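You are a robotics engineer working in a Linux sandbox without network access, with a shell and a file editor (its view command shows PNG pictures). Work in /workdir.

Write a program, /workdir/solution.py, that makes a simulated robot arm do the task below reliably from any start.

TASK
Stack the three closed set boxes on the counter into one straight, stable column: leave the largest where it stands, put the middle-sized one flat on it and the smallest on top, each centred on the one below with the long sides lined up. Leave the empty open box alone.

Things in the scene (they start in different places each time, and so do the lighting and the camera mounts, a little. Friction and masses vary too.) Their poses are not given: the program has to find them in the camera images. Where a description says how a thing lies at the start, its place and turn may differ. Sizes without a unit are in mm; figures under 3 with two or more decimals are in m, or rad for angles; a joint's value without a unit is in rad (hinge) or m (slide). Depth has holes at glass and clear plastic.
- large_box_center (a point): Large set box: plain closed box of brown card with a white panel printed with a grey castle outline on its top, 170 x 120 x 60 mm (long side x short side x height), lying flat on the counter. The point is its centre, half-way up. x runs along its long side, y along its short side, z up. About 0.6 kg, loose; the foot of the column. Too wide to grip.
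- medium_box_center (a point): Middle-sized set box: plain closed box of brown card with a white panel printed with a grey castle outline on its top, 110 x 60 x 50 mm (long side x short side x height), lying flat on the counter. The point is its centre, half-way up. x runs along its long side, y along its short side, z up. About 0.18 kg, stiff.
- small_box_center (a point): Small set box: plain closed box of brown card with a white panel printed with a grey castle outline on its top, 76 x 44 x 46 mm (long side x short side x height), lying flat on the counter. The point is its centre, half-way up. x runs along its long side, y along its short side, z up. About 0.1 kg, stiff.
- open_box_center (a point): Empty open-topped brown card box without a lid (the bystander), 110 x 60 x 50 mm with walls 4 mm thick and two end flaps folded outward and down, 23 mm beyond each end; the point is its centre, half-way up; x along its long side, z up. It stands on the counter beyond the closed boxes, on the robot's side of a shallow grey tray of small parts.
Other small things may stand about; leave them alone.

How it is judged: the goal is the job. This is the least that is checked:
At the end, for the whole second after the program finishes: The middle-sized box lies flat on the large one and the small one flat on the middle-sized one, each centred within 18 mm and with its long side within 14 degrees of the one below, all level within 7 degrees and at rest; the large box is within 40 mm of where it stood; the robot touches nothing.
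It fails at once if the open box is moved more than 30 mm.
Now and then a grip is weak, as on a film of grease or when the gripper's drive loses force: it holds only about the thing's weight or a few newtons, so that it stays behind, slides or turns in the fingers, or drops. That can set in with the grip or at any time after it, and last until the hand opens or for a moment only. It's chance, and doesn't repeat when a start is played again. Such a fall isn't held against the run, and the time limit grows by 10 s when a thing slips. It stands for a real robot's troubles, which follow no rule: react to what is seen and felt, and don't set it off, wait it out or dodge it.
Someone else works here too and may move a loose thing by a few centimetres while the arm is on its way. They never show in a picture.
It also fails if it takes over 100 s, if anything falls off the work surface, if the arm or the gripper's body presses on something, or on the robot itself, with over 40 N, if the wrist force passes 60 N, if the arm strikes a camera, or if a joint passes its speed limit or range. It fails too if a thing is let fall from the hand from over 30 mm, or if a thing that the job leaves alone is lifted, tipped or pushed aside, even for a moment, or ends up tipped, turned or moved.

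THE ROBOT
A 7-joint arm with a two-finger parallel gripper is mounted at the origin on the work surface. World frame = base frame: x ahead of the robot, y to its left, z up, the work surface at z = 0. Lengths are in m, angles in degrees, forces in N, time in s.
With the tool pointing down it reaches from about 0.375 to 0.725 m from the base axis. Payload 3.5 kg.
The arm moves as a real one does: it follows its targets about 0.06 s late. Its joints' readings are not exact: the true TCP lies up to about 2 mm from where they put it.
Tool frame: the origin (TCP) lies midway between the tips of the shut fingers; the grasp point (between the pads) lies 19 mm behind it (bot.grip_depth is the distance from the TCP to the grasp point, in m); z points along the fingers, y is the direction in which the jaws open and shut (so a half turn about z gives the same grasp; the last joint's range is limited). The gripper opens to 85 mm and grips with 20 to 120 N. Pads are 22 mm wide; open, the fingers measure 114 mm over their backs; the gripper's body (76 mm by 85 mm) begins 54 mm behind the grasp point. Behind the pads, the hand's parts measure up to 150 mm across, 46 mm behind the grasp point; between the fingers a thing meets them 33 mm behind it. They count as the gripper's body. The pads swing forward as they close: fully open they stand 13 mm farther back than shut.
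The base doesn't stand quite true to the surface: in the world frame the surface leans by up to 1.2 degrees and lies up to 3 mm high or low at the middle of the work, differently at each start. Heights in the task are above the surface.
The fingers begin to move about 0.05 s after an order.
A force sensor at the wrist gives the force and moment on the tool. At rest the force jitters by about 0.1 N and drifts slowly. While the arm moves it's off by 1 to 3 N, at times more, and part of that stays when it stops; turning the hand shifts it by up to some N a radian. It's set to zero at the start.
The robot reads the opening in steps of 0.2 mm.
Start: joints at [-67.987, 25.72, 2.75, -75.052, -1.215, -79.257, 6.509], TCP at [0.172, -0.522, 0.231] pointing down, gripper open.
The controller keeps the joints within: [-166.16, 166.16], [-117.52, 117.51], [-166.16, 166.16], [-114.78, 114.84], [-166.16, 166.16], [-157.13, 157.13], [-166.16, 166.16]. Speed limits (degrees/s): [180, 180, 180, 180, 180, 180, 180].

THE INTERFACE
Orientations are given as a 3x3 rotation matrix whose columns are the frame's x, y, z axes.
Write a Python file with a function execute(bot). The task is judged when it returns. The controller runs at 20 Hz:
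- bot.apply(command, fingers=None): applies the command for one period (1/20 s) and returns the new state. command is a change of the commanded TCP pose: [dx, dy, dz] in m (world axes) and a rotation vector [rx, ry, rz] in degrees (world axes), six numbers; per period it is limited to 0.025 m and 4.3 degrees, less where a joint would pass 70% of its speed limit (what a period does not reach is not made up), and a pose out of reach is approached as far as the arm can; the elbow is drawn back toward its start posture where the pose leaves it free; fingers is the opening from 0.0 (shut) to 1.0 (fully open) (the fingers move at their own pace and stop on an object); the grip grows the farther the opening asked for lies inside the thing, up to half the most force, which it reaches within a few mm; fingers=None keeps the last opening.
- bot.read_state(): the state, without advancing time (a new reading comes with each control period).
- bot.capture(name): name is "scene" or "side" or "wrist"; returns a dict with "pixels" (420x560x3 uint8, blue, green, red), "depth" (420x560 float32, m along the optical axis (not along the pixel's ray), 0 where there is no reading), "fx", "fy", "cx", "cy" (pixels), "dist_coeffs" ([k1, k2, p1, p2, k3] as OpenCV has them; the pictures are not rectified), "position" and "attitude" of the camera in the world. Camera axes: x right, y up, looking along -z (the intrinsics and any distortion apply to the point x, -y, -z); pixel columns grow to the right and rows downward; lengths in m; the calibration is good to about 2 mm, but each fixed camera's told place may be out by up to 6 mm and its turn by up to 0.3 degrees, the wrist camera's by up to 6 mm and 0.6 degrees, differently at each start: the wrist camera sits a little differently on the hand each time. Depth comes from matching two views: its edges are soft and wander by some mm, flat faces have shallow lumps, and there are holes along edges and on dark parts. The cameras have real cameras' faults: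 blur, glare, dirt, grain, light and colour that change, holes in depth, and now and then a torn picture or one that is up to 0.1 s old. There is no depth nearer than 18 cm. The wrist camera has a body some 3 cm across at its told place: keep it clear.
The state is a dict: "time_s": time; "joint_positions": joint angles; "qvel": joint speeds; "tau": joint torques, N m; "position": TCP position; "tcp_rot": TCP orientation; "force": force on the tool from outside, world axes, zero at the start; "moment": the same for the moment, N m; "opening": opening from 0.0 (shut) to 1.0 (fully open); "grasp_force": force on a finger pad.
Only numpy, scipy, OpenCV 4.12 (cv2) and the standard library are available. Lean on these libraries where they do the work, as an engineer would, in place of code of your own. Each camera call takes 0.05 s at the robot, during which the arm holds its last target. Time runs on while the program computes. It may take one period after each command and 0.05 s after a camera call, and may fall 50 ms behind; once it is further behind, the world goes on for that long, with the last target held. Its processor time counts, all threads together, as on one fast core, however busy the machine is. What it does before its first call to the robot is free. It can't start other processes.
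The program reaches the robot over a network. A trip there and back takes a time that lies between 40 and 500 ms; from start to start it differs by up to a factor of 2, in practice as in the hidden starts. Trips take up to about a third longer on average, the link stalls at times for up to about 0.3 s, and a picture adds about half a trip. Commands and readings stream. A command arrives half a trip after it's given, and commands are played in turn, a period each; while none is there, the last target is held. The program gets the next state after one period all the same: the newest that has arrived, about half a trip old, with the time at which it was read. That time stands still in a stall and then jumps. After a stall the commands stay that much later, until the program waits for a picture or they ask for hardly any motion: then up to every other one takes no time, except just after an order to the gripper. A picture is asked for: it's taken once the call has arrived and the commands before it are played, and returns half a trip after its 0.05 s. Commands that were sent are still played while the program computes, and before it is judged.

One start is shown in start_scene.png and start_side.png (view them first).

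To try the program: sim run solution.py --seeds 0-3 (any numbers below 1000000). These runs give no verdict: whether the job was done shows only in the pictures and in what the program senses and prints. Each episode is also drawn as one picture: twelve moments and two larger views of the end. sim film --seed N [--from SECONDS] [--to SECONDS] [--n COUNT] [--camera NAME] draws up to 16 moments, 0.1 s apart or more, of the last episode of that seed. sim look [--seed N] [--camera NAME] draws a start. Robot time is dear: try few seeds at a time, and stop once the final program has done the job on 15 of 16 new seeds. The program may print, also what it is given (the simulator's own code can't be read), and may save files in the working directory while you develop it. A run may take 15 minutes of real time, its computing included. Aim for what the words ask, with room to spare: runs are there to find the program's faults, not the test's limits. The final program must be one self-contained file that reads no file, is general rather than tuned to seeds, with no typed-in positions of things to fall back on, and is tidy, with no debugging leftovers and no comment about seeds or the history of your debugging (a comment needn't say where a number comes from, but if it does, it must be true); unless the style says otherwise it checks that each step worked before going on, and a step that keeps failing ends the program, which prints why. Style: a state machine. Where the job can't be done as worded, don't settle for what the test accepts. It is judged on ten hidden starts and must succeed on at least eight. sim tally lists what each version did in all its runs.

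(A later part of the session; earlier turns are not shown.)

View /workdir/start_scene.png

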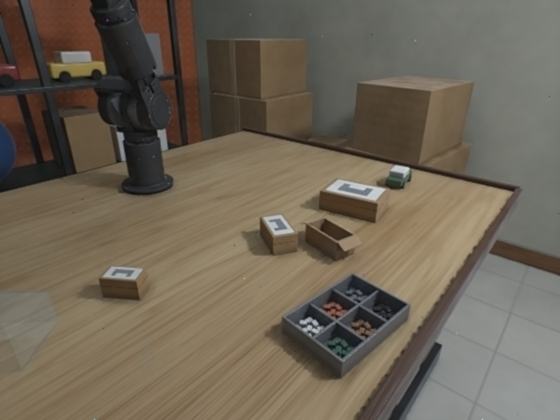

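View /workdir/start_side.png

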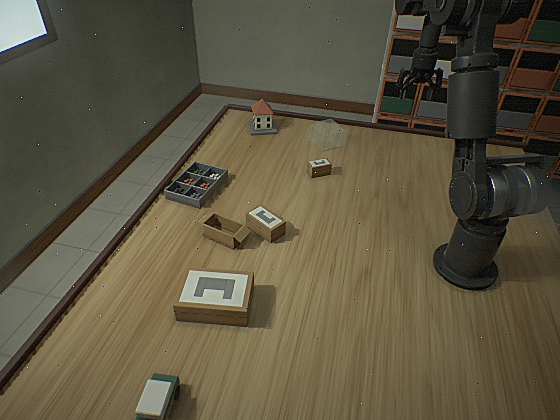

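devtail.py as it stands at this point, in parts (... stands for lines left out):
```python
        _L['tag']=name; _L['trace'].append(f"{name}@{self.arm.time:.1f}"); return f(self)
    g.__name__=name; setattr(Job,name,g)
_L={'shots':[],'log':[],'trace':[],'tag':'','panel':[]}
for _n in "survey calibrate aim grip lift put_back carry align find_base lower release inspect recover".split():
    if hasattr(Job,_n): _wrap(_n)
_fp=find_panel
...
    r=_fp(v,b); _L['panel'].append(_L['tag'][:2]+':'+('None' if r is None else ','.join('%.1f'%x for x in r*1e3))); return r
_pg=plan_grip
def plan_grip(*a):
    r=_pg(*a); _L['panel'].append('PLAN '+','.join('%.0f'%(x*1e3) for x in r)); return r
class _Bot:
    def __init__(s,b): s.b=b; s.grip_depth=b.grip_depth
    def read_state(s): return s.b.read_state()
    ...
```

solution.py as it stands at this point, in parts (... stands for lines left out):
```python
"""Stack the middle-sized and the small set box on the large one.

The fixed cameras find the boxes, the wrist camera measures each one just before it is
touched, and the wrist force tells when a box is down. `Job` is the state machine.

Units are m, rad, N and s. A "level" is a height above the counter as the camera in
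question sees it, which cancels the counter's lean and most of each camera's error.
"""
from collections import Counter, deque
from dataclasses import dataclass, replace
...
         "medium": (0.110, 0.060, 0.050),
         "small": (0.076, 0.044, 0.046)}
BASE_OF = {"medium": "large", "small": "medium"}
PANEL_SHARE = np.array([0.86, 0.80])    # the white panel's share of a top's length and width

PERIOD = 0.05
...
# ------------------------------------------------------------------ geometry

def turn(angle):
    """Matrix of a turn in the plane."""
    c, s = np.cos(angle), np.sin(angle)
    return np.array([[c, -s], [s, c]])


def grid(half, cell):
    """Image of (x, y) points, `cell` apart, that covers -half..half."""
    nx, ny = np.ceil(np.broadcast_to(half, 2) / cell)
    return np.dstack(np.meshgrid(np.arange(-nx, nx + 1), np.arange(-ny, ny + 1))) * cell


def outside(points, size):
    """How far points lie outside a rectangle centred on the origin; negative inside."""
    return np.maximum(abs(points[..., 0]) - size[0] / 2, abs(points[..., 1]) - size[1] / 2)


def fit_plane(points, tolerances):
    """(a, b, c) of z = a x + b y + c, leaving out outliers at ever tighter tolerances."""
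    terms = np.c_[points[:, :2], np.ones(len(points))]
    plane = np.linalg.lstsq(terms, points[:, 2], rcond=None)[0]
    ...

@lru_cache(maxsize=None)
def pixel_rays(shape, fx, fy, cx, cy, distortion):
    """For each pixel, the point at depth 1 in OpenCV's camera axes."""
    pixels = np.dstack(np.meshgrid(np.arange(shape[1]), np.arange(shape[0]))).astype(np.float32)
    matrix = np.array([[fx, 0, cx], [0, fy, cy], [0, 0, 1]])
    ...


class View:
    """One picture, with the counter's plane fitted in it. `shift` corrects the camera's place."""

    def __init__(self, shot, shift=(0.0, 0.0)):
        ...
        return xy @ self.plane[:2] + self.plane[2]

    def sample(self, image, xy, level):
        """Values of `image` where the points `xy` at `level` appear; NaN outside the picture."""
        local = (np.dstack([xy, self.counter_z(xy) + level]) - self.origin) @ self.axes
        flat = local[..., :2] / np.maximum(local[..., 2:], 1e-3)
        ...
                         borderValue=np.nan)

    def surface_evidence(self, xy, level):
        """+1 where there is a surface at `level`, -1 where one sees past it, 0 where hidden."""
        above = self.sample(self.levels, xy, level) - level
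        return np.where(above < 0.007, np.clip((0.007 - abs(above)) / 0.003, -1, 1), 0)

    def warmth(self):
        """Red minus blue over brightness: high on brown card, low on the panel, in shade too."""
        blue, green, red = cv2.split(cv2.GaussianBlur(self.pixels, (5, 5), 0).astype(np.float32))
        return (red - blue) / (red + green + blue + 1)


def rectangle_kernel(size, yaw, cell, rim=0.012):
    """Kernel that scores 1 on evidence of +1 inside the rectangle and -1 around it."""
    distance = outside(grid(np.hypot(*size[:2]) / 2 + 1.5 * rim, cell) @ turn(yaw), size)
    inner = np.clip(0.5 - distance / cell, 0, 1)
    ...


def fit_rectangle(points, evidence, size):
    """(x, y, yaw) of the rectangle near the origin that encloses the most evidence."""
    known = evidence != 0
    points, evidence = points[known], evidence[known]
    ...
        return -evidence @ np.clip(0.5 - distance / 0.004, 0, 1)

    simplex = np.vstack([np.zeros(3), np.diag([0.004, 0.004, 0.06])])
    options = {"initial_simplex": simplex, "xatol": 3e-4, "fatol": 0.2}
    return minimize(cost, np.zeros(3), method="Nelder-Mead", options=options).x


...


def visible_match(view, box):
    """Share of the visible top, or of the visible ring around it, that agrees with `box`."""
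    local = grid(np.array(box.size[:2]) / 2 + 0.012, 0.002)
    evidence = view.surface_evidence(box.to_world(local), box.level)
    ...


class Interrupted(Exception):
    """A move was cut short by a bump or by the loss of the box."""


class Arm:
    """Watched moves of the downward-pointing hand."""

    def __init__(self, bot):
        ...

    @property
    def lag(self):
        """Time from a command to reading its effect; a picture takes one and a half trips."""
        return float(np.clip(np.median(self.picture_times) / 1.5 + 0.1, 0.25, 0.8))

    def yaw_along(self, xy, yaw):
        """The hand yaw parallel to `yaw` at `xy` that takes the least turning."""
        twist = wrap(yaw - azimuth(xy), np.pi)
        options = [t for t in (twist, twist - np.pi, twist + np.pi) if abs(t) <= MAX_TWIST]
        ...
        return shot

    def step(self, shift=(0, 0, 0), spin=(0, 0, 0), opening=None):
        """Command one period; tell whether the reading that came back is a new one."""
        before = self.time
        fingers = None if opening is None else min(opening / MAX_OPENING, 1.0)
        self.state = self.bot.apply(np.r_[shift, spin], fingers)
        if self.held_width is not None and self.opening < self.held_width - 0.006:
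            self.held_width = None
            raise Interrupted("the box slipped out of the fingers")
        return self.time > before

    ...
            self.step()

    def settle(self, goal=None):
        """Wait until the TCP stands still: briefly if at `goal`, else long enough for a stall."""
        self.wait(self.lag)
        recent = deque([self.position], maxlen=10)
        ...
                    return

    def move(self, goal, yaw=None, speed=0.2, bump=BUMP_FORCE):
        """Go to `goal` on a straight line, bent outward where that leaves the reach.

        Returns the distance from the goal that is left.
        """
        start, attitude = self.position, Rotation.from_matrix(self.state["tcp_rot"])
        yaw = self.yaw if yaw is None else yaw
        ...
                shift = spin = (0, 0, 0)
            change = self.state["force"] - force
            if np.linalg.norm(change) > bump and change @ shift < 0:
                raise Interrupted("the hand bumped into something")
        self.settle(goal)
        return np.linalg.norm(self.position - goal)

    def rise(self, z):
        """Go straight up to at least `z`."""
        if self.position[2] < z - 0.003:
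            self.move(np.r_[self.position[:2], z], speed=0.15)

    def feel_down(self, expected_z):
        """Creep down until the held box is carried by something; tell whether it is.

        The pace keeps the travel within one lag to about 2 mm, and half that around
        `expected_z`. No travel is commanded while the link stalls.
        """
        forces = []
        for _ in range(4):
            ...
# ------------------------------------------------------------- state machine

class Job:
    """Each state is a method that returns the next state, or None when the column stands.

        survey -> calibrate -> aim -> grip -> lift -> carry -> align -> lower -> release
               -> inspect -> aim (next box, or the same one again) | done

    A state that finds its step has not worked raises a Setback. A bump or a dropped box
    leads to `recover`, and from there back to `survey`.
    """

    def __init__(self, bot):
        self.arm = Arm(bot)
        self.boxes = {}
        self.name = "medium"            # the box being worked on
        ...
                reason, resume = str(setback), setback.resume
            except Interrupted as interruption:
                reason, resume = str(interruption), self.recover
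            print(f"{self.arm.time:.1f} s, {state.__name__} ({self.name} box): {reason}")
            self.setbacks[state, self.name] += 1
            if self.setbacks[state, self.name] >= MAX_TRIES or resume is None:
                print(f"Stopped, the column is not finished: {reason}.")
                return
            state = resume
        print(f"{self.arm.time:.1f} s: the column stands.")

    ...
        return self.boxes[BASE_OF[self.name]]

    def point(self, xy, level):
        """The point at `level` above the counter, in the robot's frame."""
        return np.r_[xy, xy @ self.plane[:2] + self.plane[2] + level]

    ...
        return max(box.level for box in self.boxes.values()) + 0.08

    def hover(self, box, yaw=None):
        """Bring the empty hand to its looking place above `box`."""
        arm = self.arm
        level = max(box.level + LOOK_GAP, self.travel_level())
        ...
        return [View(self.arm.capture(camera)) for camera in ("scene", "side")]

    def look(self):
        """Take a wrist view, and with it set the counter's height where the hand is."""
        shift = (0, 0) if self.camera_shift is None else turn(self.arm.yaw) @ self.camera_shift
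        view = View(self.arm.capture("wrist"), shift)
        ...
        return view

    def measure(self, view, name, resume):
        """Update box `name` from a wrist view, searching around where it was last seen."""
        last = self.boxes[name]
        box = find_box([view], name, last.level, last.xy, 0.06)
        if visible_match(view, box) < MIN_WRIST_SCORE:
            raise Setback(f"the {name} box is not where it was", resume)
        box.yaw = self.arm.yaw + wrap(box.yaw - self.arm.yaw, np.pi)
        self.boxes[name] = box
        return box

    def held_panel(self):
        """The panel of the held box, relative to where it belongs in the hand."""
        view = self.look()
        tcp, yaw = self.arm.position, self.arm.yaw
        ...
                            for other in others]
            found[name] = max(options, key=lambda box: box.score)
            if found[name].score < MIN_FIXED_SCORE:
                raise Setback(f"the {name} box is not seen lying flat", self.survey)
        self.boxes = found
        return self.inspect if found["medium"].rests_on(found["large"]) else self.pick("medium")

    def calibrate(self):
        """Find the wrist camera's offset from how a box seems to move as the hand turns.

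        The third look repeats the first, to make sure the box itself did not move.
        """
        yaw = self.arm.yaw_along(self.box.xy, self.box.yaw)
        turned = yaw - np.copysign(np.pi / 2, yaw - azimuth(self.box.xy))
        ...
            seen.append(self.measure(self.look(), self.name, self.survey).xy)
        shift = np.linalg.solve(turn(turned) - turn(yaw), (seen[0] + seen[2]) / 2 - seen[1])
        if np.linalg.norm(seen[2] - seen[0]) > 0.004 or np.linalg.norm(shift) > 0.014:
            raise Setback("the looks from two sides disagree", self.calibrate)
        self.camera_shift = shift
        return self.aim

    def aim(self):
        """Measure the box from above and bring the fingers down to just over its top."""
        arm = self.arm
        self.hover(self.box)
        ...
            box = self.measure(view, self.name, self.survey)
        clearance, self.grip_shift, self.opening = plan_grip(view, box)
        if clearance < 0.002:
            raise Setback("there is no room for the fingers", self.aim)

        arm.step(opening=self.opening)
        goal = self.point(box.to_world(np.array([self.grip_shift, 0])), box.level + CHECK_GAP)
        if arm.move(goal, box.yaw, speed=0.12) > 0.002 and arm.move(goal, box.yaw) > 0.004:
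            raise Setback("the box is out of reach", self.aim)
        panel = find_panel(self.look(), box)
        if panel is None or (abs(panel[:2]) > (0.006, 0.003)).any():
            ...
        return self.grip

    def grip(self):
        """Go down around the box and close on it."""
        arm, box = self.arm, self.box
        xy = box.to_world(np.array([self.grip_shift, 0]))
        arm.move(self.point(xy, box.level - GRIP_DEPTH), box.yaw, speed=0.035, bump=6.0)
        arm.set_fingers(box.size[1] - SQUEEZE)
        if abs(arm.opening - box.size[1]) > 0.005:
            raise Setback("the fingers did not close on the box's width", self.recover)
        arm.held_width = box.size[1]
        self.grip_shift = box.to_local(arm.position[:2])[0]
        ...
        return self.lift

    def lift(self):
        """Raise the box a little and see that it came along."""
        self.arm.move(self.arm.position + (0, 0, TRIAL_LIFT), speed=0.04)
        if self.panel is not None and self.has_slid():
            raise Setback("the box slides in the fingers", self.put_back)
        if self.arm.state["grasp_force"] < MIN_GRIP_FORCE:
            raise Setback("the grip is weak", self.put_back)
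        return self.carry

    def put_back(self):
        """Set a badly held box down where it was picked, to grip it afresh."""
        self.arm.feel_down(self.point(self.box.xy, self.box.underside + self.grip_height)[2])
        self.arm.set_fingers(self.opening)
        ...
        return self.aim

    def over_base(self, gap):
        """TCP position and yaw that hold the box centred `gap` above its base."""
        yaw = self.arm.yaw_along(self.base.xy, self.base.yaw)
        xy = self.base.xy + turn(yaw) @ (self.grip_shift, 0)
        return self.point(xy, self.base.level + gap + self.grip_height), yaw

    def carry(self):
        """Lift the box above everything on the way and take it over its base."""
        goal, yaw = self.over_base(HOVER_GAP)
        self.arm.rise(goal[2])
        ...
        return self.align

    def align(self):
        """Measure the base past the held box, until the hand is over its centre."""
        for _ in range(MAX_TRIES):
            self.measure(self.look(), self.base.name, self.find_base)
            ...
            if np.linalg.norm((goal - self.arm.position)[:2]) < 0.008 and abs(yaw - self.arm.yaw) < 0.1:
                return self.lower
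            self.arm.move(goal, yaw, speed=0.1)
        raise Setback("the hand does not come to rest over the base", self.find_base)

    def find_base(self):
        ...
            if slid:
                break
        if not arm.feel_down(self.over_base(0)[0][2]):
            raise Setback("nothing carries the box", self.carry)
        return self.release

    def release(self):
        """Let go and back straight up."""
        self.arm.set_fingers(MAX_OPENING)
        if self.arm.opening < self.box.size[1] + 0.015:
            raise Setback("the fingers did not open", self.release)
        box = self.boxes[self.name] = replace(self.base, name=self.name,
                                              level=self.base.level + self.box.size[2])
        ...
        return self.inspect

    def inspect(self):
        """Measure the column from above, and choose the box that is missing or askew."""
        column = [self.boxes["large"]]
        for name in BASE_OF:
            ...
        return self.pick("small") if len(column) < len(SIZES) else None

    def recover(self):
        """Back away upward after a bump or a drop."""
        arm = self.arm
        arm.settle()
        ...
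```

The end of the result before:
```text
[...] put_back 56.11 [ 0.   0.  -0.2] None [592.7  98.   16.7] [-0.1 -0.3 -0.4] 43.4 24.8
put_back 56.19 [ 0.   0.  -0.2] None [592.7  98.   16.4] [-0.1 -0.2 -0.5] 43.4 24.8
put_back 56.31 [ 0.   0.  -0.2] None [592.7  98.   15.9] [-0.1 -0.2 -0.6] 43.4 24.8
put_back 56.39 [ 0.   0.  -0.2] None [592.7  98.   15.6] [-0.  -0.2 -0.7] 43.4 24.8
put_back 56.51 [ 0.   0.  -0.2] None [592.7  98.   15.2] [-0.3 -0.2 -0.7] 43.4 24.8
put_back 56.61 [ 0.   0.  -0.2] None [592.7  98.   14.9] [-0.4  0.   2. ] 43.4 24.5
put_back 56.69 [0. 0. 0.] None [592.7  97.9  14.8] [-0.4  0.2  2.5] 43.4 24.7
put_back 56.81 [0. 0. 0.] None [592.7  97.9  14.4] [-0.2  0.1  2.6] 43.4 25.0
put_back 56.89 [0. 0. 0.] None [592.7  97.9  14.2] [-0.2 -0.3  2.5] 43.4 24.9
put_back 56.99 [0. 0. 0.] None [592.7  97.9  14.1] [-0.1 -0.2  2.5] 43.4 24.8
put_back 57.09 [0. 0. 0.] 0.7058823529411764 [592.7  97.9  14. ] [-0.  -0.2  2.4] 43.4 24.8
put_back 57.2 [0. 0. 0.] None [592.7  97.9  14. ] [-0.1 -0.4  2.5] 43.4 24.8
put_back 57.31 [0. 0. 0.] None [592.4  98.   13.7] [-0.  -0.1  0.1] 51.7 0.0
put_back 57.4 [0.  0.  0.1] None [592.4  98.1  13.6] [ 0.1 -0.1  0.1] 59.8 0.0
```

```bash
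cd /workdir; cat > solution.py <<'E'
"""Stack the middle-sized and the small set box on the large one.

The fixed cameras find the boxes, the wrist camera measures each one just before it is
touched, and the wrist force tells when a box is down. `Job` is the state machine.

Units are m, rad, N and s. A "level" is a height above the counter as the camera in
question sees it, which cancels the counter's lean and most of each camera's error.
"""
from collections import Counter, deque
from dataclasses import dataclass, replace
from functools import lru_cache
from itertools import product

import cv2
import numpy as np
from scipy.optimize import minimize
from scipy.signal.windows import tukey
from scipy.spatial.transform import Rotation

SIZES = {"large": (0.170, 0.120, 0.060),
         "medium": (0.110, 0.060, 0.050),
         "small": (0.076, 0.044, 0.046)}
BASE_OF = {"medium": "large", "small": "medium"}
PANEL_SHARE = np.array([0.86, 0.80])    # the white panel's share of a top's length and width

PERIOD = 0.05
REACH = (0.375, 0.725)
TRAVEL_SPEED = 0.33
CARRY_SPEED = 0.22
TURN_RATE = np.radians(70)
MAX_TWIST = np.radians(125)     # hand yaw away from the arm's direction; spares the last joint
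MAX_OPENING = 0.085
PAD_WIDTH = 0.022
FINGER_THICKNESS = 0.0145

LOOK_GAP = 0.130        # TCP above a top that the wrist camera measures
CHECK_GAP = 0.006       # TCP above a top for the last look before gripping
GRIP_DEPTH = 0.032      # TCP below the top of a gripped box
SQUEEZE = 0.014         # how far inside the box the opening is asked for
TRIAL_LIFT = 0.010
HOVER_GAP = 0.055       # carried box above its base, which is then just within depth range
FEEL_GAP = 0.012        # from here down the box is lowered by feel
ROLL = np.radians(58)   # tips the small box well past its balance on a long edge

MIN_FIXED_SCORE = 0.5
MIN_WRIST_MATCH = 0.7
MIN_CLEARANCE = 0.002
MIN_GRIP_FORCE = 30.0   # half of what a sound grip gives
CONTACT_FORCE = 3.0
BUMP_FORCE = 15.0
NEAR_BUMP_FORCE = 6.0   # for slow moves close to a box
TOLERANCE = np.array([0.006, np.radians(4), np.radians(3)])     # offset, turn, tilt
LATE = 75.0             # after this, twice the tolerance is let stand rather than redone
MAX_TRIES = 5


# ------------------------------------------------------------------ geometry

def turn(angle):
    """Matrix of a turn in the plane."""
    c, s = np.cos(angle), np.sin(angle)
    return np.array([[c, -s], [s, c]])


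def wrap(angle, period=2 * np.pi):
    return (angle + period / 2) % period - period / 2


def azimuth(xy):
    return np.arctan2(xy[1], xy[0])


def grid(half, cell):
    """Image of (x, y) points, `cell` apart, that covers -half..half."""
    nx, ny = np.ceil(np.broadcast_to(half, 2) / cell)
    return np.dstack(np.meshgrid(np.arange(-nx, nx + 1), np.arange(-ny, ny + 1))) * cell


def outside(points, size):
    """How far points lie outside a rectangle centred on the origin; negative inside."""
    return np.maximum(abs(points[..., 0]) - size[0] / 2, abs(points[..., 1]) - size[1] / 2)


def fit_plane(points, tolerances):
    """(a, b, c) of z = a x + b y + c, leaving out outliers at ever tighter tolerances."""
    terms = np.c_[points[:, :2], np.ones(len(points))]
    plane = np.linalg.lstsq(terms, points[:, 2], rcond=None)[0]
    for tolerance in tolerances:
        keep = abs(terms @ plane - points[:, 2]) < tolerance
        plane = np.linalg.lstsq(terms[keep], points[keep, 2], rcond=None)[0]
    return plane


@dataclass
class Box:
    """A box lying flat: its size along its own axes, and the centre, yaw and level of its top."""
    size: tuple
    xy: np.ndarray
    yaw: float
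    level: float
    score: float = 0.0

    @property
    def underside(self):
        return self.level - self.size[2]

    def to_local(self, xy):
        return (xy - self.xy) @ turn(self.yaw)

    def to_world(self, xy):
        return np.asarray(xy) @ turn(self.yaw).T + self.xy

    def crosswise(self):
        """The same box with its x and y axes swapped."""
        length, width, height = self.size
        return replace(self, size=(width, length, height), yaw=self.yaw + np.pi / 2)

    def rests_on(self, other):
        return (abs(self.underside - other.level) < 0.002
                and outside(other.to_local(self.xy), other.size) < 0)


@dataclass
class Grip:
    """How a box is taken. The axes of `box` are the hand's: the jaws close along y."""
    box: Box
    shift: float                # TCP along x, from the box's centre
    opening: float              # of the fingers on the way down
    clearance: float            # between the fingers and the box's neighbours
    height: float = 0.0         # TCP above the box's underside
    panel: np.ndarray = None    # the panel as seen when gripped
    roll: float = None          # if given, the box is set aside with the hand so tilted toward x


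# ---------------------------------------------------------------- perception

@lru_cache(maxsize=None)
def pixel_rays(shape, fx, fy, cx, cy, distortion):
    """For each pixel, the point at depth 1 in OpenCV's camera axes."""
    pixels = np.dstack(np.meshgrid(np.arange(shape[1]), np.arange(shape[0]))).astype(np.float32)
    matrix = np.array([[fx, 0, cx], [0, fy, cy], [0, 0, 1]])
    flat = cv2.undistortPoints(pixels.reshape(-1, 1, 2), matrix, np.array(distortion))
    return np.dstack([flat.reshape(*shape, 2), np.ones(shape, np.float32)])


class View:
    """One picture, with the counter's plane fitted in it. `shift` corrects the camera's place."""

    def __init__(self, shot, shift=(0.0, 0.0)):
        depth = shot["depth"]
        self.pixels = shot["pixels"]
        self.focal = np.array([shot["fx"], shot["fy"]])
        self.centre = np.array([shot["cx"], shot["cy"]])
        self.distortion = tuple(shot["dist_coeffs"])
        self.axes = np.asarray(shot["attitude"]) * [1, -1, -1]
        self.origin = shot["position"] + np.r_[shift, 0.0]
        rays = pixel_rays(depth.shape, *self.focal, *self.centre, self.distortion)
        points = (rays * np.where(depth > 0, depth, np.nan)[..., None]) @ self.axes.T + self.origin
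        sparse = points[::4, ::4].reshape(-1, 3)
        counter = sparse[(abs(sparse[:, 2]) < 0.025) & (np.hypot(*sparse[:, :2].T) < 0.85)]
        self.plane = fit_plane(counter, (0.012, 0.007, 0.004, 0.004))
        self.xy = points[..., :2]
        self.levels = (points[..., 2] - self.counter_z(self.xy)).astype(np.float32)

    def counter_z(self, xy):
        return xy @ self.plane[:2] + self.plane[2]

    def sample(self, image, xy, level):
        """Values of `image` where the points `xy` at `level` appear; NaN outside the picture."""
        local = (np.dstack([xy, self.counter_z(xy) + level]) - self.origin) @ self.axes
        flat = local[..., :2] / np.maximum(local[..., 2:], 1e-3)
        r2 = flat[..., :1] ** 2 + flat[..., 1:] ** 2
        k1, k2, _, _, k3 = self.distortion
        pixels = flat * (1 + r2 * (k1 + r2 * (k2 + r2 * k3))) * self.focal + self.centre
        return cv2.remap(image, pixels.astype(np.float32), None, cv2.INTER_NEAREST,
                         borderValue=np.nan)

    def surface_evidence(self, xy, level):
        """+1 where there is a surface at `level`, -1 where one sees past it, 0 where hidden."""
        above = self.sample(self.levels, xy, level) - level
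        return np.where(above < 0.007, np.clip((0.007 - abs(above)) / 0.003, -1, 1), 0)

    def warmth(self):
        """Red minus blue over brightness: high on brown card, low on the panel, in shade too."""
        blue, green, red = cv2.split(cv2.GaussianBlur(self.pixels, (5, 5), 0).astype(np.float32))
        return (red - blue) / (red + green + blue + 1)


def rectangle_kernel(size, yaw, cell, rim=0.012):
    """Kernel that scores 1 on evidence of +1 inside the rectangle and -1 around it."""
    distance = outside(grid(np.hypot(*size[:2]) / 2 + 1.5 * rim, cell) @ turn(yaw), size)
    inner = np.clip(0.5 - distance / cell, 0, 1)
    ring = np.clip(0.5 - (distance - rim) / cell, 0, 1) - inner
    return (0.6 * inner / inner.sum() - 0.4 * ring / ring.sum()).astype(np.float32)


def fit_rectangle(points, evidence, size):
    """(x, y, yaw) of the rectangle near the origin that encloses the most evidence."""
    known = evidence != 0
    points, evidence = points[known], evidence[known]

    def cost(pose):
        distance = outside((points - pose[:2]) @ turn(pose[2]), size)
        return -evidence @ np.clip(0.5 - distance / 0.004, 0, 1)

    simplex = np.vstack([np.zeros(3), np.diag([0.004, 0.004, 0.06])])
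    options = {"initial_simplex": simplex, "xatol": 3e-4, "fatol": 0.2}
    return minimize(cost, np.zeros(3), method="Nelder-Mead", options=options).x


def find_box(views, size, level, centre, radius, others=()):
    """Best match for the top of a box of `size` at `level`, within `radius` of `centre`.

    The tops of the `others` are not taken for it. The score is 1 for a perfect match;
    hidden parts add nothing to it.
    """
    def evidence_at(xy):
        each = np.array([view.surface_evidence(xy, level) for view in views])
        evidence = each.sum(0) / np.maximum((each != 0).sum(0), 1)
        for other in others:
            if abs(other.level - level) < 0.012:
                evidence[outside(other.to_local(xy), other.size) < 0.004] = -1
        return evidence.astype(np.float32)

    cell = 0.004
    xy = grid(np.add(radius, 0.7 * size[0]), cell) + centre
    evidence = evidence_at(xy)
    allowed = (abs(xy - centre) <= radius).all(-1) & (np.linalg.norm(xy, axis=-1) < REACH[1] + 0.02)
    box = Box(size, np.asarray(centre), 0.0, level)
    for yaw in np.radians(np.arange(0, 180, 10)):
        scores = allowed * cv2.filter2D(evidence, -1, rectangle_kernel(size, yaw, cell))
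        best = np.unravel_index(scores.argmax(), scores.shape)
        if scores[best] > box.score:
            box = Box(size, xy[best], yaw, level, float(scores[best]))

    local = grid(np.array(size[:2]) / 2 + 0.02, 0.0015)
    fit = fit_rectangle(local, evidence_at(box.to_world(local)), size)
    return replace(box, xy=box.to_world(fit[:2]), yaw=box.yaw + fit[2])


def visible_match(view, box):
    """Share of the visible top, or of the visible ring around it, that agrees with `box`."""
    local = grid(np.array(box.size[:2]) / 2 + 0.012, 0.002)
    evidence = view.surface_evidence(box.to_world(local), box.level)
    distance = outside(local, box.size)
    top, ring = evidence[distance < -0.002], evidence[distance > 0.004]
    if (top > 0).mean() < 0.08:
        return 0.0
    return min((top > 0).sum() / (top != 0).sum(), (ring < 0).sum() / max((ring != 0).sum(), 1))


def top_face(view, box):
    """Tilt of a box's uncovered top against the counter, and its height above `box.level`."""
    local = grid(np.array(box.size[:2]) / 2 - 0.004, 0.002)
    above = view.sample(view.levels, box.to_world(local), box.level) - box.level
    near = abs(above) < 0.012
    a, b, c = fit_plane(np.c_[local[near], above[near]], (0.003, 0.002))
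    return np.arctan(np.hypot(a, b)), c


def find_panel(view, box):
    """Locate the white panel by colour, which also works too close for depth.

    Returns the errors of its (end, middle line, width) against `box`, or None if its edges
    are not within a few mm of where they belong. The box's x axis must point to the
    camera's side of the hand: the fingers cover the other half.
    """
    cell = 0.00025
    half = box.size[:2] * PANEL_SHARE / 2
    warmth = view.warmth()

    def edge(axis, sign, across, reach):
        offsets = np.arange(-reach, reach, cell)
        lines = np.meshgrid(sign * (half[axis] + offsets), np.linspace(*across, 30))
        local = np.dstack(lines if axis == 0 else lines[::-1])
        profile = view.sample(warmth, box.to_world(local), box.level).mean(0)
        rise = np.nan_to_num(profile[8:] - profile[:-8])
        if rise.max() < 0.035:
            return np.nan
        return np.average(offsets[4:-4], weights=np.maximum(rise - rise.max() / 2, 0))

    end = edge(0, 1, (-0.6 * half[1], 0.6 * half[1]), 0.008)
    left, right = (edge(1, sign, (0.25 * half[0], 0.7 * half[0]), 0.0055) for sign in (1, -1))
    errors = np.array([end, (left - right) / 2, left + right])
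    return errors if np.isfinite(errors).all() else None


def panel_on(view, box, face):
    """Whether the "top" or the "front" (+x) face of a box is the panel and not brown card."""
    u, v = np.meshgrid(*[np.linspace(-0.28, 0.28, 20)] * 2)
    x, level = (u, box.level) if face == "top" else (0.5 + 0 * u, box.level + (u - 0.5) * box.size[2])
    warmth = view.warmth()
    patch = view.sample(warmth, box.to_world(np.dstack([x, v]) * box.size[:2]), level)
    return np.nanmedian(patch) < np.median(warmth[abs(view.levels) < 0.005]) - 0.06


def plan_grip(view, box):
    """The most central and widest grip across `box` that keeps the fingers off its neighbours."""
    local = grid(0.1, 0.001)
    index = np.arange(view.levels.size, dtype=np.float32).reshape(view.levels.shape)
    top = view.sample(index, box.to_world(local), box.level)[outside(local, box.size) < 0.002]
    own = np.isin(index, top).astype(np.uint8)
    holes = cv2.morphologyEx(np.isnan(view.levels).astype(np.uint8), cv2.MORPH_OPEN, np.ones((7, 7)))
    smeared = cv2.dilate(own | holes, np.ones((7, 7))) > 0      # depth is soft along these edges
    raised = (view.levels > box.level - GRIP_DEPTH - 0.005).astype(np.uint8)
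    raised = cv2.morphologyEx(raised, cv2.MORPH_OPEN, np.ones((2, 2))) > 0
    points = box.to_local(view.xy[raised & ~smeared])
    points = points[(outside(points, box.size) > 0.004) & (outside(points, (0, 0)) < 0.1)]

    grips = []
    for share, play in product((0, 0.1, -0.1, 0.2, -0.2), (0.024, 0.016, 0.010)):
        shift, opening = share * box.size[0], min(box.size[1] + play, MAX_OPENING)
        span = (PAD_WIDTH, opening + 2 * FINGER_THICKNESS)
        grips.append(Grip(box, shift, opening, outside(points - (shift, 0), span).min(initial=1.0)))
    return max(grips, key=lambda grip: min(grip.clearance, 0.006))


def free_places(views, box):
    """Places (xy, direction) with bare counter around them and under a hand leaning that way."""
    strip = grid((0.16, 0.08), 0.004) + (0.09, 0)
    for radius, angle, side in product((0.42, 0.48, 0.54), np.radians(range(-50, 51, 10)), (1, -1)):
        place, direction = turn(angle) @ (radius, 0), angle + side * np.pi / 2
        xy = strip @ turn(direction).T + place
        bare = np.any([view.surface_evidence(xy, 0.0) > 0 for view in views], axis=0)
        blocked = (~bare & (outside(box.to_local(xy), box.size) > 0.025)).astype(np.uint8)
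        if not cv2.erode(blocked, np.ones((4, 4))).any():
            yield place, direction


# -------------------------------------------------------------------- motion

class Setback(Exception):
    """A step did not work; the job carries on in the state `resume`, or ends if that is None."""

    def __init__(self, reason, resume):
        super().__init__(reason)
        self.resume = resume


class Interrupted(Exception):
    """A move was cut short by a bump or by the loss of the box."""


class Arm:
    """Watched moves of the downward-pointing hand."""

    def __init__(self, bot):
        self.bot = bot
        self.state = bot.read_state()
        self.picture_times = deque(maxlen=9)
        self.lean = Rotation.identity()     # of the counter
        self.held_width = None

    @property
    def position(self):
        return np.array(self.state["position"])

    @property
    def yaw(self):
        """Direction of the hand's x axis, within half a turn of the arm's direction."""
        direction = azimuth(self.state["position"])
        return direction + wrap(azimuth(self.state["tcp_rot"][:, 0]) - direction)

    @property
    def opening(self):
        return self.state["opening"] * MAX_OPENING

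    @property
    def time(self):
        return self.state["time_s"]

    @property
    def lag(self):
        """Time from a command to reading its effect; a picture takes one and a half trips."""
        return float(np.clip(np.median(self.picture_times) / 1.5 + 0.1, 0.25, 0.8))

    def yaw_along(self, xy, yaw):
        """The hand yaw parallel to `yaw` at `xy` that takes the least turning."""
        twist = wrap(yaw - azimuth(xy), np.pi)
        options = [t for t in (twist, twist - np.pi, twist + np.pi) if abs(t) <= MAX_TWIST]
        now = self.yaw - azimuth(self.position)
        return azimuth(xy) + min(options, key=lambda t: abs(t - now))

    def capture(self, camera):
        before = self.bot.read_state()["time_s"]
        shot = self.bot.capture(camera)
        self.state = self.bot.read_state()
        self.picture_times.append(self.time - before)
        return shot

    def step(self, shift=(0, 0, 0), spin=(0, 0, 0), opening=None):
        """Command one period; tell whether the reading that came back is a new one."""
        before = self.time
        fingers = None if opening is None else min(opening / MAX_OPENING, 1.0)
        self.state = self.bot.apply(np.r_[shift, spin], fingers)
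        if self.held_width is not None and self.opening < self.held_width - 0.006:
            self.held_width = None
            raise Interrupted("the box slipped out of the fingers")
        return self.time > before

    def wait(self, duration):
        end = self.time + duration
        while self.time < end:
            self.step()

    def settle(self, goal=None):
        """Wait until the TCP stands still: briefly if at `goal`, else long enough for a stall."""
        self.wait(self.lag - PERIOD)
        recent = deque([self.position], maxlen=10)
        for _ in range(60):
            if self.step():
                recent.append(self.position)
                arrived = goal is not None and np.linalg.norm(self.position - goal) < 0.004
                count = 3 if arrived else recent.maxlen
                if len(recent) >= count and np.ptp(list(recent)[-count:], axis=0).max() < 0.0005:
                    return

    def open_fingers(self, opening):
        """Let go, and tell whether the fingers reached `opening`."""
        self.held_width = None
        self.step(opening=opening)
        deadline = self.time + 2.0
        while self.opening < opening - 0.003 and self.time < deadline:
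            self.step()
        return self.time < deadline

    def close_fingers(self, width):
        """Close on a box, slowly where the pads meet it; tell whether they stopped at `width`."""
        for opening in np.r_[np.linspace(self.opening, width + 0.003, 4)[1:],
                             width + np.arange(0.002, -0.004, -0.001), width - SQUEEZE]:
            self.step(opening=opening)
        self.wait(self.lag + 0.1)
        deadline = self.time + 1.0
        while self.opening > width + 0.001 and self.time < deadline:
            self.step()
        if abs(self.opening - width) < 0.005:
            self.held_width = width
        return self.held_width is not None

    def move(self, goal, yaw=None, tilt=0.0, speed=TRAVEL_SPEED, bump=BUMP_FORCE):
        """Go to `goal` on a straight line, bent outward where that leaves the reach.

        `tilt` leans the hand toward its x axis. Returns the distance left to the goal.
        """
        start, attitude = self.position, Rotation.from_matrix(self.state["tcp_rot"])
        yaw = self.yaw if yaw is None else yaw
        swing = np.array([0, 0, yaw - self.yaw])
        wanted = self.lean * Rotation.from_euler("xyz", [np.pi, tilt, yaw])
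        rest = (wanted * (Rotation.from_rotvec(swing) * attitude).inv()).as_rotvec()
        angle = np.hypot(swing[2], 1.5 * np.linalg.norm(rest))
        cruise = max(np.linalg.norm(goal - start) / speed, angle / TURN_RATE, 0.2)
        ramp = min(cruise, 0.6)
        pace = tukey(int((cruise + ramp) / PERIOD) + 2, 2 * ramp / (cruise + ramp))[:-1]
        share = (np.cumsum(pace) / pace.sum())[:, None]

        path = start + share * (goal - start)
        radius = np.hypot(path[:, :1], path[:, 1:2])
        path[:, :2] *= np.maximum(1, min(REACH[0] + 0.03, radius[0, 0], radius[-1, 0]) / radius)
        attitudes = Rotation.from_rotvec(share * rest) * Rotation.from_rotvec(share * swing) * attitude
        spins = (attitudes[1:] * attitudes[:-1].inv()).as_rotvec(degrees=True)

        first_force = self.state["force"]
        for shift, spin in zip(np.diff(path, axis=0), spins):
            fresh = self.step(shift, spin)
            while not fresh and bump < BUMP_FORCE:      # no careful move goes on blind in a stall
                fresh = self.step()
            force = self.state["force"]
            change = force - first_force
            if np.linalg.norm(change) > bump and change @ shift < 0 and change @ force > 0.5 * bump ** 2:
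                raise Interrupted("the hand bumped into something")
        self.settle(goal)
        return np.linalg.norm(self.position - goal)

    def rise(self, z):
        """Go straight up to at least `z`."""
        if self.position[2] < z - 0.004:
            self.move(np.r_[self.position[:2], z], speed=CARRY_SPEED)

    def feel_down(self, expected_z):
        """Creep down until the held box is carried by something; tell whether it is.

        The pace keeps the travel within one lag to about 2 mm, and half that around
        `expected_z`. No travel is commanded while the link stalls.
        """
        forces = []
        for _ in range(4):
            self.step()
            forces.append(self.state["force"][2])
        rest = np.mean(forces)
        z, fresh = self.position[2], True
        while z > expected_z - 0.006:
            if self.state["force"][2] - rest > CONTACT_FORCE:
                self.wait(self.lag)
                if self.state["force"][2] - rest > CONTACT_FORCE / 2:
                    return True
            travel = fresh * PERIOD / self.lag * (0.002 if z > expected_z + 0.002 else 0.001)
            fresh = self.step((0, 0, -travel))
            z -= travel
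        self.wait(self.lag + 0.1)
        return self.state["force"][2] - rest > 1.0      # a weak grip yields below CONTACT_FORCE


# ------------------------------------------------------------- state machine

class Job:
    """Each state is a method that returns the next state, or None when the column stands.

        survey -> calibrate -> aim -> grasp -> lift -> carry -> align -> lower -> release
               -> inspect -> aim (the next box, or the same one again) | done

    A state that finds its step has not worked raises a Setback, which is counted:
        weak or sliding grip            put_back -> grasp | aim
        bump or dropped box             recover -> survey | carry
        base not under the hand         find_base -> carry
        box tumbled or hemmed in        aim_aside -> grasp -> lift -> set_aside -> aim
    """

    def __init__(self, bot):
        self.arm = Arm(bot)
        self.boxes = {}
        self.name = "medium"            # the box being worked on
        self.grip = None
        self.plane = np.zeros(3)        # the counter in the robot's frame
        self.camera_shift = None        # correction of the wrist camera's place, hand axes
        self.overview = []              # the fixed cameras' views at the last survey
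        self.dropped = set()            # boxes that may no longer be the right way up
        self.setbacks = Counter()

    def run(self):
        state = self.survey
        while state is not None:
            try:
                state = state()
                continue
            except Setback as setback:
                reason, resume = str(setback), setback.resume
            except Interrupted as interruption:
                reason, resume = str(interruption), self.recover
            self.report(f"{state.__name__} ({self.name} box): {reason}")
            self.setbacks[state, self.name] += 1
            if resume is None or self.setbacks[state, self.name] >= MAX_TRIES:
                self.report(f"stopped with the column unfinished: {reason}")
                return
            state = resume
        self.report("the column stands")

    # helpers

    @property
    def box(self):
        return self.boxes[self.name]

    @property
    def base(self):
        return self.boxes[BASE_OF[self.name]]

    def report(self, text):
        print(f"{self.arm.time:5.1f} s  {text}")

    def point(self, xy, level):
        """The point at `level` above the counter, in the robot's frame."""
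        return np.r_[xy, xy @ self.plane[:2] + self.plane[2] + level]

    def rise_to(self, level):
        self.arm.rise(self.point(self.arm.position[:2], level)[2])

    def travel_level(self):
        """A TCP level at which the hand, with or without a box, is clear of the other boxes."""
        return max(box.level for box in self.boxes.values()) + 0.08

    def hover(self, box, yaw=None):
        """Bring the empty hand to its looking place above `box`."""
        arm = self.arm
        goal = self.point(box.xy, max(box.level + LOOK_GAP, self.travel_level()))
        yaw = arm.yaw_along(box.xy, box.yaw) if yaw is None else yaw
        if np.linalg.norm(arm.position[:2] - box.xy) > 0.005:
            self.rise_to(self.travel_level())
        if np.linalg.norm(arm.position - goal) > 0.012 or abs(yaw - arm.yaw) > 0.1:
            arm.move(goal, yaw)

    def fixed_views(self):
        return [View(self.arm.capture(camera)) for camera in ("scene", "side")]

    def look(self):
        """Take a wrist view, and with it set the counter's height where the hand is."""
        shift = (0, 0) if self.camera_shift is None else turn(self.arm.yaw) @ self.camera_shift
        view = View(self.arm.capture("wrist"), shift)
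        xy = self.arm.position[:2]
        self.plane[2] = view.counter_z(xy) - xy @ self.plane[:2]
        return view

    def measure(self, view, name, resume):
        """Update box `name` from a wrist view, searching around where it was last seen."""
        last = self.boxes[name]
        box = find_box([view], last.size, last.level, last.xy, 0.06)
        if visible_match(view, box) < MIN_WRIST_MATCH:
            raise Setback(f"the {name} box is not where it was", resume)
        box.yaw = self.arm.yaw + wrap(box.yaw - self.arm.yaw, np.pi)
        self.boxes[name] = box
        return box

    def measure_from_above(self):
        """Measure the box being worked on from straight above it; returns the view."""
        for _ in range(2):
            self.hover(self.box)
            view = self.look()
            box = self.measure(view, self.name, self.survey)
            if np.linalg.norm(box.xy - self.arm.position[:2]) < 0.025:
                break
        return view

    def reach_over(self, grip):
        """Bring the fingers, opened for `grip`, to just over the top of its box."""
        self.grip, box = grip, grip.box
        box.yaw = self.arm.yaw_along(box.xy, box.yaw)
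        self.arm.step(opening=grip.opening)
        goal = self.point(box.to_world((grip.shift, 0)), box.level + CHECK_GAP)
        if self.arm.move(goal, box.yaw, speed=0.2) > 0.002 and self.arm.move(goal, box.yaw) > 0.004:
            raise Setback("the box is out of reach", self.aim)

    def is_under_fingers(self):
        panel = find_panel(self.look(), self.grip.box)
        return panel is not None and (abs(panel[:2]) < (0.006, 0.003)).all()

    def held_panel(self):
        """The panel of the held box, relative to where it belongs in the hand."""
        view, grip = self.look(), self.grip
        tcp, yaw = self.arm.position, self.arm.yaw
        xy = tcp[:2] - turn(yaw) @ (grip.shift, 0)
        level = tcp[2] - view.counter_z(xy) - grip.height + grip.box.size[2]
        return find_panel(view, Box(grip.box.size, xy, yaw, level))

    def sits_as_gripped(self):
        """Whether the wrist camera confirms that the box has not slid or turned in the hand."""
        panel = None if self.grip.panel is None else self.held_panel()
        return panel is not None and (abs(panel - self.grip.panel) < (0.002, 0.002, 0.0013)).all()

    def over_base(self, gap):
        """TCP position and yaw that hold the box centred `gap` above its base."""
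        yaw = self.arm.yaw_along(self.base.xy, self.base.yaw)
        xy = self.base.xy + turn(yaw) @ (self.grip.shift, 0)
        return self.point(xy, self.base.level + gap + self.grip.height), yaw

    def take_away(self):
        """The state in which the held box travels."""
        return self.carry if self.grip.roll is None else self.set_aside

    # states: the usual way

    def survey(self):
        """Find all three boxes, on the counter or, later on, also on each other."""
        first = not self.boxes
        views = self.overview = self.fixed_views()
        if first:
            self.plane = np.mean([view.plane for view in views], axis=0)
            self.arm.lean = Rotation.from_rotvec([self.plane[1], -self.plane[0], 0])
        else:
            views = views + [self.look()]

        found = {}
        for name, size in SIZES.items():
            others = list(found.values())
            options = [find_box(views, size, size[2], (0.45, 0), (0.3, 0.65), others)]
            if not first:
                options += [find_box(views, size, other.level + size[2], other.xy, 0.08)
                            for other in others]
            found[name] = max(options, key=lambda box: box.score)
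            if found[name].score < MIN_FIXED_SCORE:
                raise Setback(f"the {name} box is not seen lying flat", self.survey)
        self.boxes = found
        if found["medium"].rests_on(found["large"]):
            return self.inspect
        self.name = "medium"
        return self.calibrate if self.camera_shift is None else self.aim

    def calibrate(self):
        """Find the wrist camera's offset from how a box seems to move as the hand turns.

        The third look repeats the first, to make sure the box itself did not move.
        """
        yaw = self.arm.yaw_along(self.box.xy, self.box.yaw)
        turned = yaw - np.copysign(np.pi / 2, yaw - azimuth(self.box.xy))
        seen = []
        for heading in (yaw, turned, yaw):
            self.hover(self.box, heading)
            seen.append(self.measure(self.look(), self.name, self.survey).xy)
        shift = np.linalg.solve(turn(turned) - turn(yaw), (seen[0] + seen[2]) / 2 - seen[1])
        if np.linalg.norm(seen[2] - seen[0]) > 0.004 or np.linalg.norm(shift) > 0.014:
            raise Setback("the looks from two sides disagree", self.calibrate)
        self.camera_shift = shift
        return self.aim

    def aim(self):
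        """Measure the box from above and bring the fingers down to just over its top."""
        view = self.measure_from_above()
        if self.name in self.dropped and not panel_on(view, self.box, "top"):
            raise Setback("the box has tumbled", self.aim_aside)
        grip = plan_grip(view, self.box)
        if grip.clearance < MIN_CLEARANCE:
            raise Setback("there is no room for the fingers", self.aim_aside)
        self.reach_over(grip)
        if not self.is_under_fingers():
            raise Setback("the box is not under the fingers", self.aim)
        return self.grasp

    def grasp(self):
        """Go down around the box and close on it."""
        arm, grip, box = self.arm, self.grip, self.grip.box
        goal = self.point(box.to_world((grip.shift, 0)), box.level - GRIP_DEPTH)
        speed = 0.05 if grip.roll is None else 0.02
        arm.move(goal, box.yaw, speed=speed, bump=NEAR_BUMP_FORCE)
        if not arm.close_fingers(box.size[1]):
            raise Setback("the fingers did not close on the box's width", self.recover)
        grip.shift = box.to_local(arm.position[:2])[0]
        grip.height = arm.position[2] - self.point(box.xy, box.underside)[2]
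        grip.panel = self.held_panel() if grip.roll is None else None
        return self.lift

    def lift(self):
        """Raise the box a little and see that it came along."""
        self.arm.move(self.arm.position + (0, 0, TRIAL_LIFT), speed=0.04)
        if self.grip.panel is not None and not self.sits_as_gripped():
            raise Setback("the box slides in the fingers", self.put_back)
        if self.arm.state["grasp_force"] < MIN_GRIP_FORCE:
            raise Setback("the grip is weak", self.put_back)
        return self.take_away()

    def carry(self):
        """Lift the box above everything on the way and take it over its base."""
        goal, yaw = self.over_base(HOVER_GAP)
        self.rise_to(self.base.level + HOVER_GAP + self.grip.height)
        self.arm.move(goal, yaw, speed=CARRY_SPEED)
        return self.align

    def align(self):
        """Measure the base past the held box, until the hand is over its centre."""
        for _ in range(MAX_TRIES):
            self.measure(self.look(), BASE_OF[self.name], self.find_base)
            goal, yaw = self.over_base(HOVER_GAP)
            if np.linalg.norm((goal - self.arm.position)[:2]) < 0.01 and abs(yaw - self.arm.yaw) < 0.1:
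                return self.lower
            self.arm.move(goal, yaw, speed=0.1)
        raise Setback("the hand does not come to rest over the base", self.find_base)

    def lower(self):
        """Set the box down. One that has slid may hang low, and goes by feel from higher up."""
        sound = self.sits_as_gripped()
        gap = GRIP_DEPTH if sound else GRIP_DEPTH + FEEL_GAP
        self.arm.move(*self.over_base(gap), speed=0.08, bump=NEAR_BUMP_FORCE)
        if sound and self.sits_as_gripped():
            self.arm.move(*self.over_base(FEEL_GAP), speed=0.06, bump=NEAR_BUMP_FORCE)
        else:
            self.report(f"the {self.name} box may have slid in the fingers: lowering it by feel")
        if not self.arm.feel_down(self.over_base(0)[0][2]):
            raise Setback("nothing carries the box", self.carry)
        return self.release

    def release(self):
        """Let go and back straight up."""
        if not self.arm.open_fingers(MAX_OPENING):
            raise Setback("the fingers did not open", self.release)
        size = self.box.size
        self.boxes[self.name] = replace(self.base, size=size, level=self.base.level + size[2])
        self.rise_to(self.box.level + LOOK_GAP)
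        return self.inspect

    def inspect(self):
        """Measure the column from above, and choose the box that is missing or askew."""
        column = ["large"]
        for name, base in BASE_OF.items():
            if base in column and self.boxes[name].rests_on(self.boxes[base]):
                column.append(name)
        self.hover(self.boxes[column[-1]])
        view = self.look()
        for name in column:
            self.measure(view, name, self.survey)

        for self.name in column[1:]:
            box, base, on_top = self.box, self.base, self.name == column[-1]
            errors = np.array([np.linalg.norm(box.xy - base.xy), abs(wrap(box.yaw - base.yaw, np.pi)),
                               top_face(view, box)[0] if on_top else 0.0])
            self.report(f"{self.name} box: {errors[0] * 1000:.1f} mm off centre, "
                        f"turned {np.degrees(errors[1]):.1f} degrees")
            can_redo = on_top and self.arm.time < LATE
            if (errors > TOLERANCE * (1 if can_redo else 2)).any():
                raise Setback("the box lies askew", self.aim if on_top else None)
            if on_top and self.name in self.dropped and not panel_on(view, box, "top"):
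                raise Setback("the box has tumbled", self.aim_aside)
        self.name = "small"
        return None if self.name in column else self.aim

    # states: recovery

    def put_back(self):
        """Set a badly held box down where it was picked, to grip it afresh."""
        grip, box = self.grip, self.grip.box
        self.arm.feel_down(self.point(box.xy, box.underside + grip.height)[2])
        self.arm.open_fingers(grip.opening)
        if grip.roll is None and self.is_under_fingers():
            return self.grasp
        self.rise_to(box.level + LOOK_GAP)
        return self.aim

    def recover(self):
        """Back away upward after a bump or a drop."""
        self.arm.settle(self.arm.position)
        if self.arm.held_width is not None:
            self.arm.rise(self.arm.position[2] + 0.02)
            return self.take_away()
        self.dropped.add(self.name)
        if self.grip is not None:
            self.arm.open_fingers(self.grip.opening)
        self.rise_to(self.travel_level() + 0.08)
        return self.survey

    def find_base(self):
        """Look with the fixed cameras for a base that the wrist camera has lost."""
        base = find_box(self.fixed_views(), self.base.size, self.base.level, self.base.xy, 0.15)
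        if base.score < MIN_FIXED_SCORE:
            raise Setback("its base is not seen", self.find_base)
        self.boxes[BASE_OF[self.name]] = base
        return self.carry

    def aim_aside(self):
        """Aim to move a box to a free place, and to roll it by a quarter turn if it has tumbled.

        Rolling takes a grip on the ends. On its side the small box is 2 mm lower than upside
        down, and its panel faces either the camera's side of the hand or the other.
        """
        view = self.measure_from_above()
        box = self.box
        if box.size[0] > MAX_OPENING:
            raise Setback("the box is too long to be gripped by its ends", self.aim)
        by_ends, across = plan_grip(view, box.crosswise()), plan_grip(view, box)
        grip = by_ends if by_ends.clearance >= MIN_CLEARANCE else across
        if grip.clearance < MIN_CLEARANCE:
            raise Setback("there is no room for the fingers", self.aim)
        self.reach_over(grip)
        grip.roll = 0.0
        if grip is by_ends and not panel_on(view, box, "top"):
            grip.roll = -ROLL if panel_on(self.look(), grip.box, "front") else ROLL
        return self.grasp

    def set_aside(self):
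        """Set the box down on bare counter; if tilted, on its edge, so that it tips over."""
        arm, grip = self.arm, self.grip
        options = []
        for xy, direction in free_places(self.overview, grip.box):
            yaw = azimuth(xy) + wrap(direction + np.pi * (grip.roll < 0) - azimuth(xy))
            time = max(np.linalg.norm(xy - arm.position[:2]) / CARRY_SPEED, abs(yaw - arm.yaw) / TURN_RATE)
            options.append((time, xy, yaw))
        if not options:
            raise Setback("there is no free place to set the box aside", None)
        _, xy, yaw = min(options, key=lambda option: option[0])

        reach_down = (grip.height * np.cos(grip.roll) - grip.shift * np.sin(grip.roll)
                      + grip.box.size[0] / 2 * abs(np.sin(grip.roll)))
        self.rise_to(self.travel_level())
        arm.move(self.point(xy, self.travel_level()), yaw, grip.roll, CARRY_SPEED)
        arm.move(self.point(xy, reach_down + GRIP_DEPTH), yaw, grip.roll, CARRY_SPEED)
        if arm.move(self.point(xy, reach_down + FEEL_GAP), yaw, grip.roll, 0.05, NEAR_BUMP_FORCE) > 0.005:
            raise Setback("the free place is out of reach", self.set_aside)
        if not arm.feel_down(self.point(xy, reach_down)[2]):
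            raise Setback("nothing carries the box", self.set_aside)
        arm.open_fingers(grip.opening)
        arm.wait(0.3)
        arm.move(arm.position - 0.06 * arm.state["tcp_rot"][:, 2], yaw, grip.roll, speed=0.15)
        crosswise = grip.box.size != self.box.size
        self.boxes[self.name] = Box(self.box.size, xy, yaw + crosswise * np.pi / 2, self.box.size[2])
        arm.move(self.point(xy, self.travel_level()), arm.yaw_along(xy, self.box.yaw))
        return self.aim


def execute(bot):
    cv2.setNumThreads(1)
    Job(bot).run()
E
python - <<'E'
s=open('devtail.py').read()
s=s.replace("aim grip lift","aim grasp aim_aside set_aside lift").replace("for x in r)); return r\nclass","for x in (r.clearance,r.shift,r.opening))); return r\nclass")
open('devtail.py','w').write(s)
E
cat > t6.py <<'E'
from solution import *
import pickle,glob,time
for f in ['data/r_1799215672753.pkl','data/r_1799215772273.pkl']:
    L=pickle.load(open(f,'rb'))
    V=[View(c) for t,n,c,s in L['shots'] if n!='wrist'][-2:]
    for t,n,c,s in L['shots']:
        if t=='aim' and s['position'][2]>.12 and s['time_s']>30:
            v=View(c); b=find_box([v],SIZES['small'],.046,s['position'][:2],.06); w=v.warmth()
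            print(round(s['time_s'],1),b.xy.round(3),panel_on(v,b,'top'),np.round(top_face(v,b),4),round(plan_grip(v,b).clearance,3),round(plan_grip(v,b.crosswise()).clearance,3),np.median(w[abs(v.levels)<.005]),np.nanmedian(v.sample(w,b.to_world(grid(.012,.002)),.046)))
    t=time.time(); P=list(free_places(V,b)); print(len(P),time.time()-t,[(p.round(2).tolist(),round(d,1)) for p,d in P])
E
python t6.py
```

```text
33.2 [0.43  0.235] True [0.0012 0.0003] 0.083 0.086 0.11890838 -0.014767933
49.2 [0.454 0.312] False [ 0.0037 -0.002 ] 1.0 1.0 0.118611276 0.1521197
52.8 [0.454 0.312] False [ 0.0011 -0.002 ] 1.0 1.0 0.11764706 0.15167095
56.4 [0.454 0.313] False [ 0.0015 -0.002 ] 1.0 1.0 0.11753372 0.1521197
59.9 [0.454 0.312] False [ 0.0017 -0.002 ] 1.0 1.0 0.11764706 0.15167095
39 0.040949106216430664 [([0.27, -0.32], np.float64(0.7)), ([0.27, -0.32], np.float64(-2.4)), ([0.32, -0.27], np.float64(0.9)), ([0.32, -0.27], np.float64(-2.3)), ([0.36, -0.21], np.float64(1.0)), ([0.36, -0.21], np.float64(-2.1)), ([0.39, -0.14], np.float64(-1.9)), ([0.41, -0.07], np.float64(-1.7)), ([0.39, 0.14], np.float64(1.9)), ([0.36, 0.21], np.float64(2.1)), ([0.27, 0.32], np.float64(2.4)), ([0.27, 0.32], np.float64(-0.7)), ([0.31, -0.37], np.float64(0.7)), ([0.31, -0.37], np.float64(-2.4)), ([0.37, -0.31], np.float64(0.9)), ([0.37, -0.31], np.float64(-2.3)), ([0.42, -0.24], np.float64(1.0)), ([0.42, -0.24], np.float64(-2.1)), ([0.45, -0.16], np.float64(-1.9)), ([0.47, -0.08], np.float64(-1.7)), ([0.45, 0.16], np.float64(1.9)), ([0.42, 0.24], np.float64(2.1)), ([0.37, 0.31], np.float64(2.3)), ([0.31, 0.37], np.float64(2.4)), ([0.31, 0.37], np.float64(-0.7)), ([0.35, -0.41], np.float64(0.7)), ([0.35, -0.41], np.float64(-2.4)), ([0.41, -0.35], np.float64(0.9)), ([0.41, -0.35], np.float64(-2.3)), ([0.47, -0.27], np.float64(1.0)), ([0.47, -0.27], np.float64(-2.1)), ([0.51, -0.18], np.float64(-1.9)), ([0.53, -0.09], np.float64(-1.7)), ([0.51, 0.18], np.float64(1.9)), ([0.47, 0.27], np.float64(2.1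)), ([0.41, 0.35], np.float64(2.3)), ([0.41, 0.35], np.float64(-0.9)), ([0.35, 0.41], np.float64(2.4)), ([0.35, 0.41], np.float64(-0.7))]
35.3 [ 0.587 -0.058] True [0.0006 0.0003] 0.089 0.043 0.10873786 -0.032075472
51.1 [ 0.556 -0.251] False [0.0086 0.0002] 0.026 0.055 0.10377359 0.11789474
54.6 [ 0.556 -0.25 ] False [0.0054 0.0001] 0.027 0.053 0.10332103 0.11764706
58.2 [ 0.557 -0.25 ] False [0.0041 0.0001] 0.027 0.057 0.10318949 0.11764706
61.5 [ 0.556 -0.25 ] False [0.0074 0.0001] 0.027 0.056 0.10313076 0.118503116
52 0.0385746955871582 [([0.27, -0.32], np.float64(0.7)), ([0.27, -0.32], np.float64(-2.4)), ([0.32, -0.27], np.float64(0.9)), ([0.32, -0.27], np.float64(-2.3)), ([0.36, -0.21], np.float64(1.0)), ([0.36, -0.21], np.float64(-2.1)), ([0.39, -0.14], np.float64(1.2)), ([0.39, -0.14], np.float64(-1.9)), ([0.41, -0.07], np.float64(1.4)), ([0.41, -0.07], np.float64(-1.7)), ([0.42, 0.0], np.float64(1.6)), ([0.42, 0.0], np.float64(-1.6)), ([0.41, 0.07], np.float64(1.7)), ([0.41, 0.07], np.float64(-1.4)), ([0.39, 0.14], np.float64(1.9)), ([0.39, 0.14], np.float64(-1.2)), ([0.36, 0.21], np.float64(2.1)), ([0.36, 0.21], np.float64(-1.0)), ([0.32, 0.27], np.float64(2.3)), ([0.32, 0.27], np.float64(-0.9)), ([0.27, 0.32], np.float64(2.4)), ([0.27, 0.32], np.float64(-0.7)), ([0.31, -0.37], np.float64(-2.4)), ([0.37, -0.31], np.float64(-2.3)), ([0.45, -0.16], np.float64(1.2)), ([0.47, -0.08], np.float64(1.4)), ([0.48, 0.0], np.float64(1.6)), ([0.48, 0.0], np.float64(-1.6)), ([0.47, 0.08], np.float64(1.7)), ([0.47, 0.08], np.float64(-1.4)), ([0.45, 0.16], np.float64(1.9)), ([0.45, 0.16], np.float64(-1.2)), ([0.42, 0.24], np.float64(2.1)), ([0.42, 0.24], np.float64(-1.0)), ([0.37, 0.31], np.float64(2.3)), ([0.37, 0.31], np.float64(-0.9)), ([0.31, 0.37], np.float64(2.4)), ([0.31, 0.37], np.float64(-0.7)), ([0.51, -0.18], np.float64(1.2)), ([0.53, -0.09], np.float64(1.4)), ([0.54, 0.0], np.float64(1.6)), ([0.54, 0.0], np.float64(-1.6)), ([0.53, 0.09], np.float64(1.7)), ([0.53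, 0.09], np.float64(-1.4)), ([0.51, 0.18], np.float64(1.9)), ([0.51, 0.18], np.float64(-1.2)), ([0.47, 0.27], np.float64(2.1)), ([0.47, 0.27], np.float64(-1.0)), ([0.41, 0.35], np.float64(2.3)), ([0.41, 0.35], np.float64(-0.9)), ([0.35, 0.41], np.float64(2.4)), ([0.35, 0.41], np.float64(-0.7))]
```

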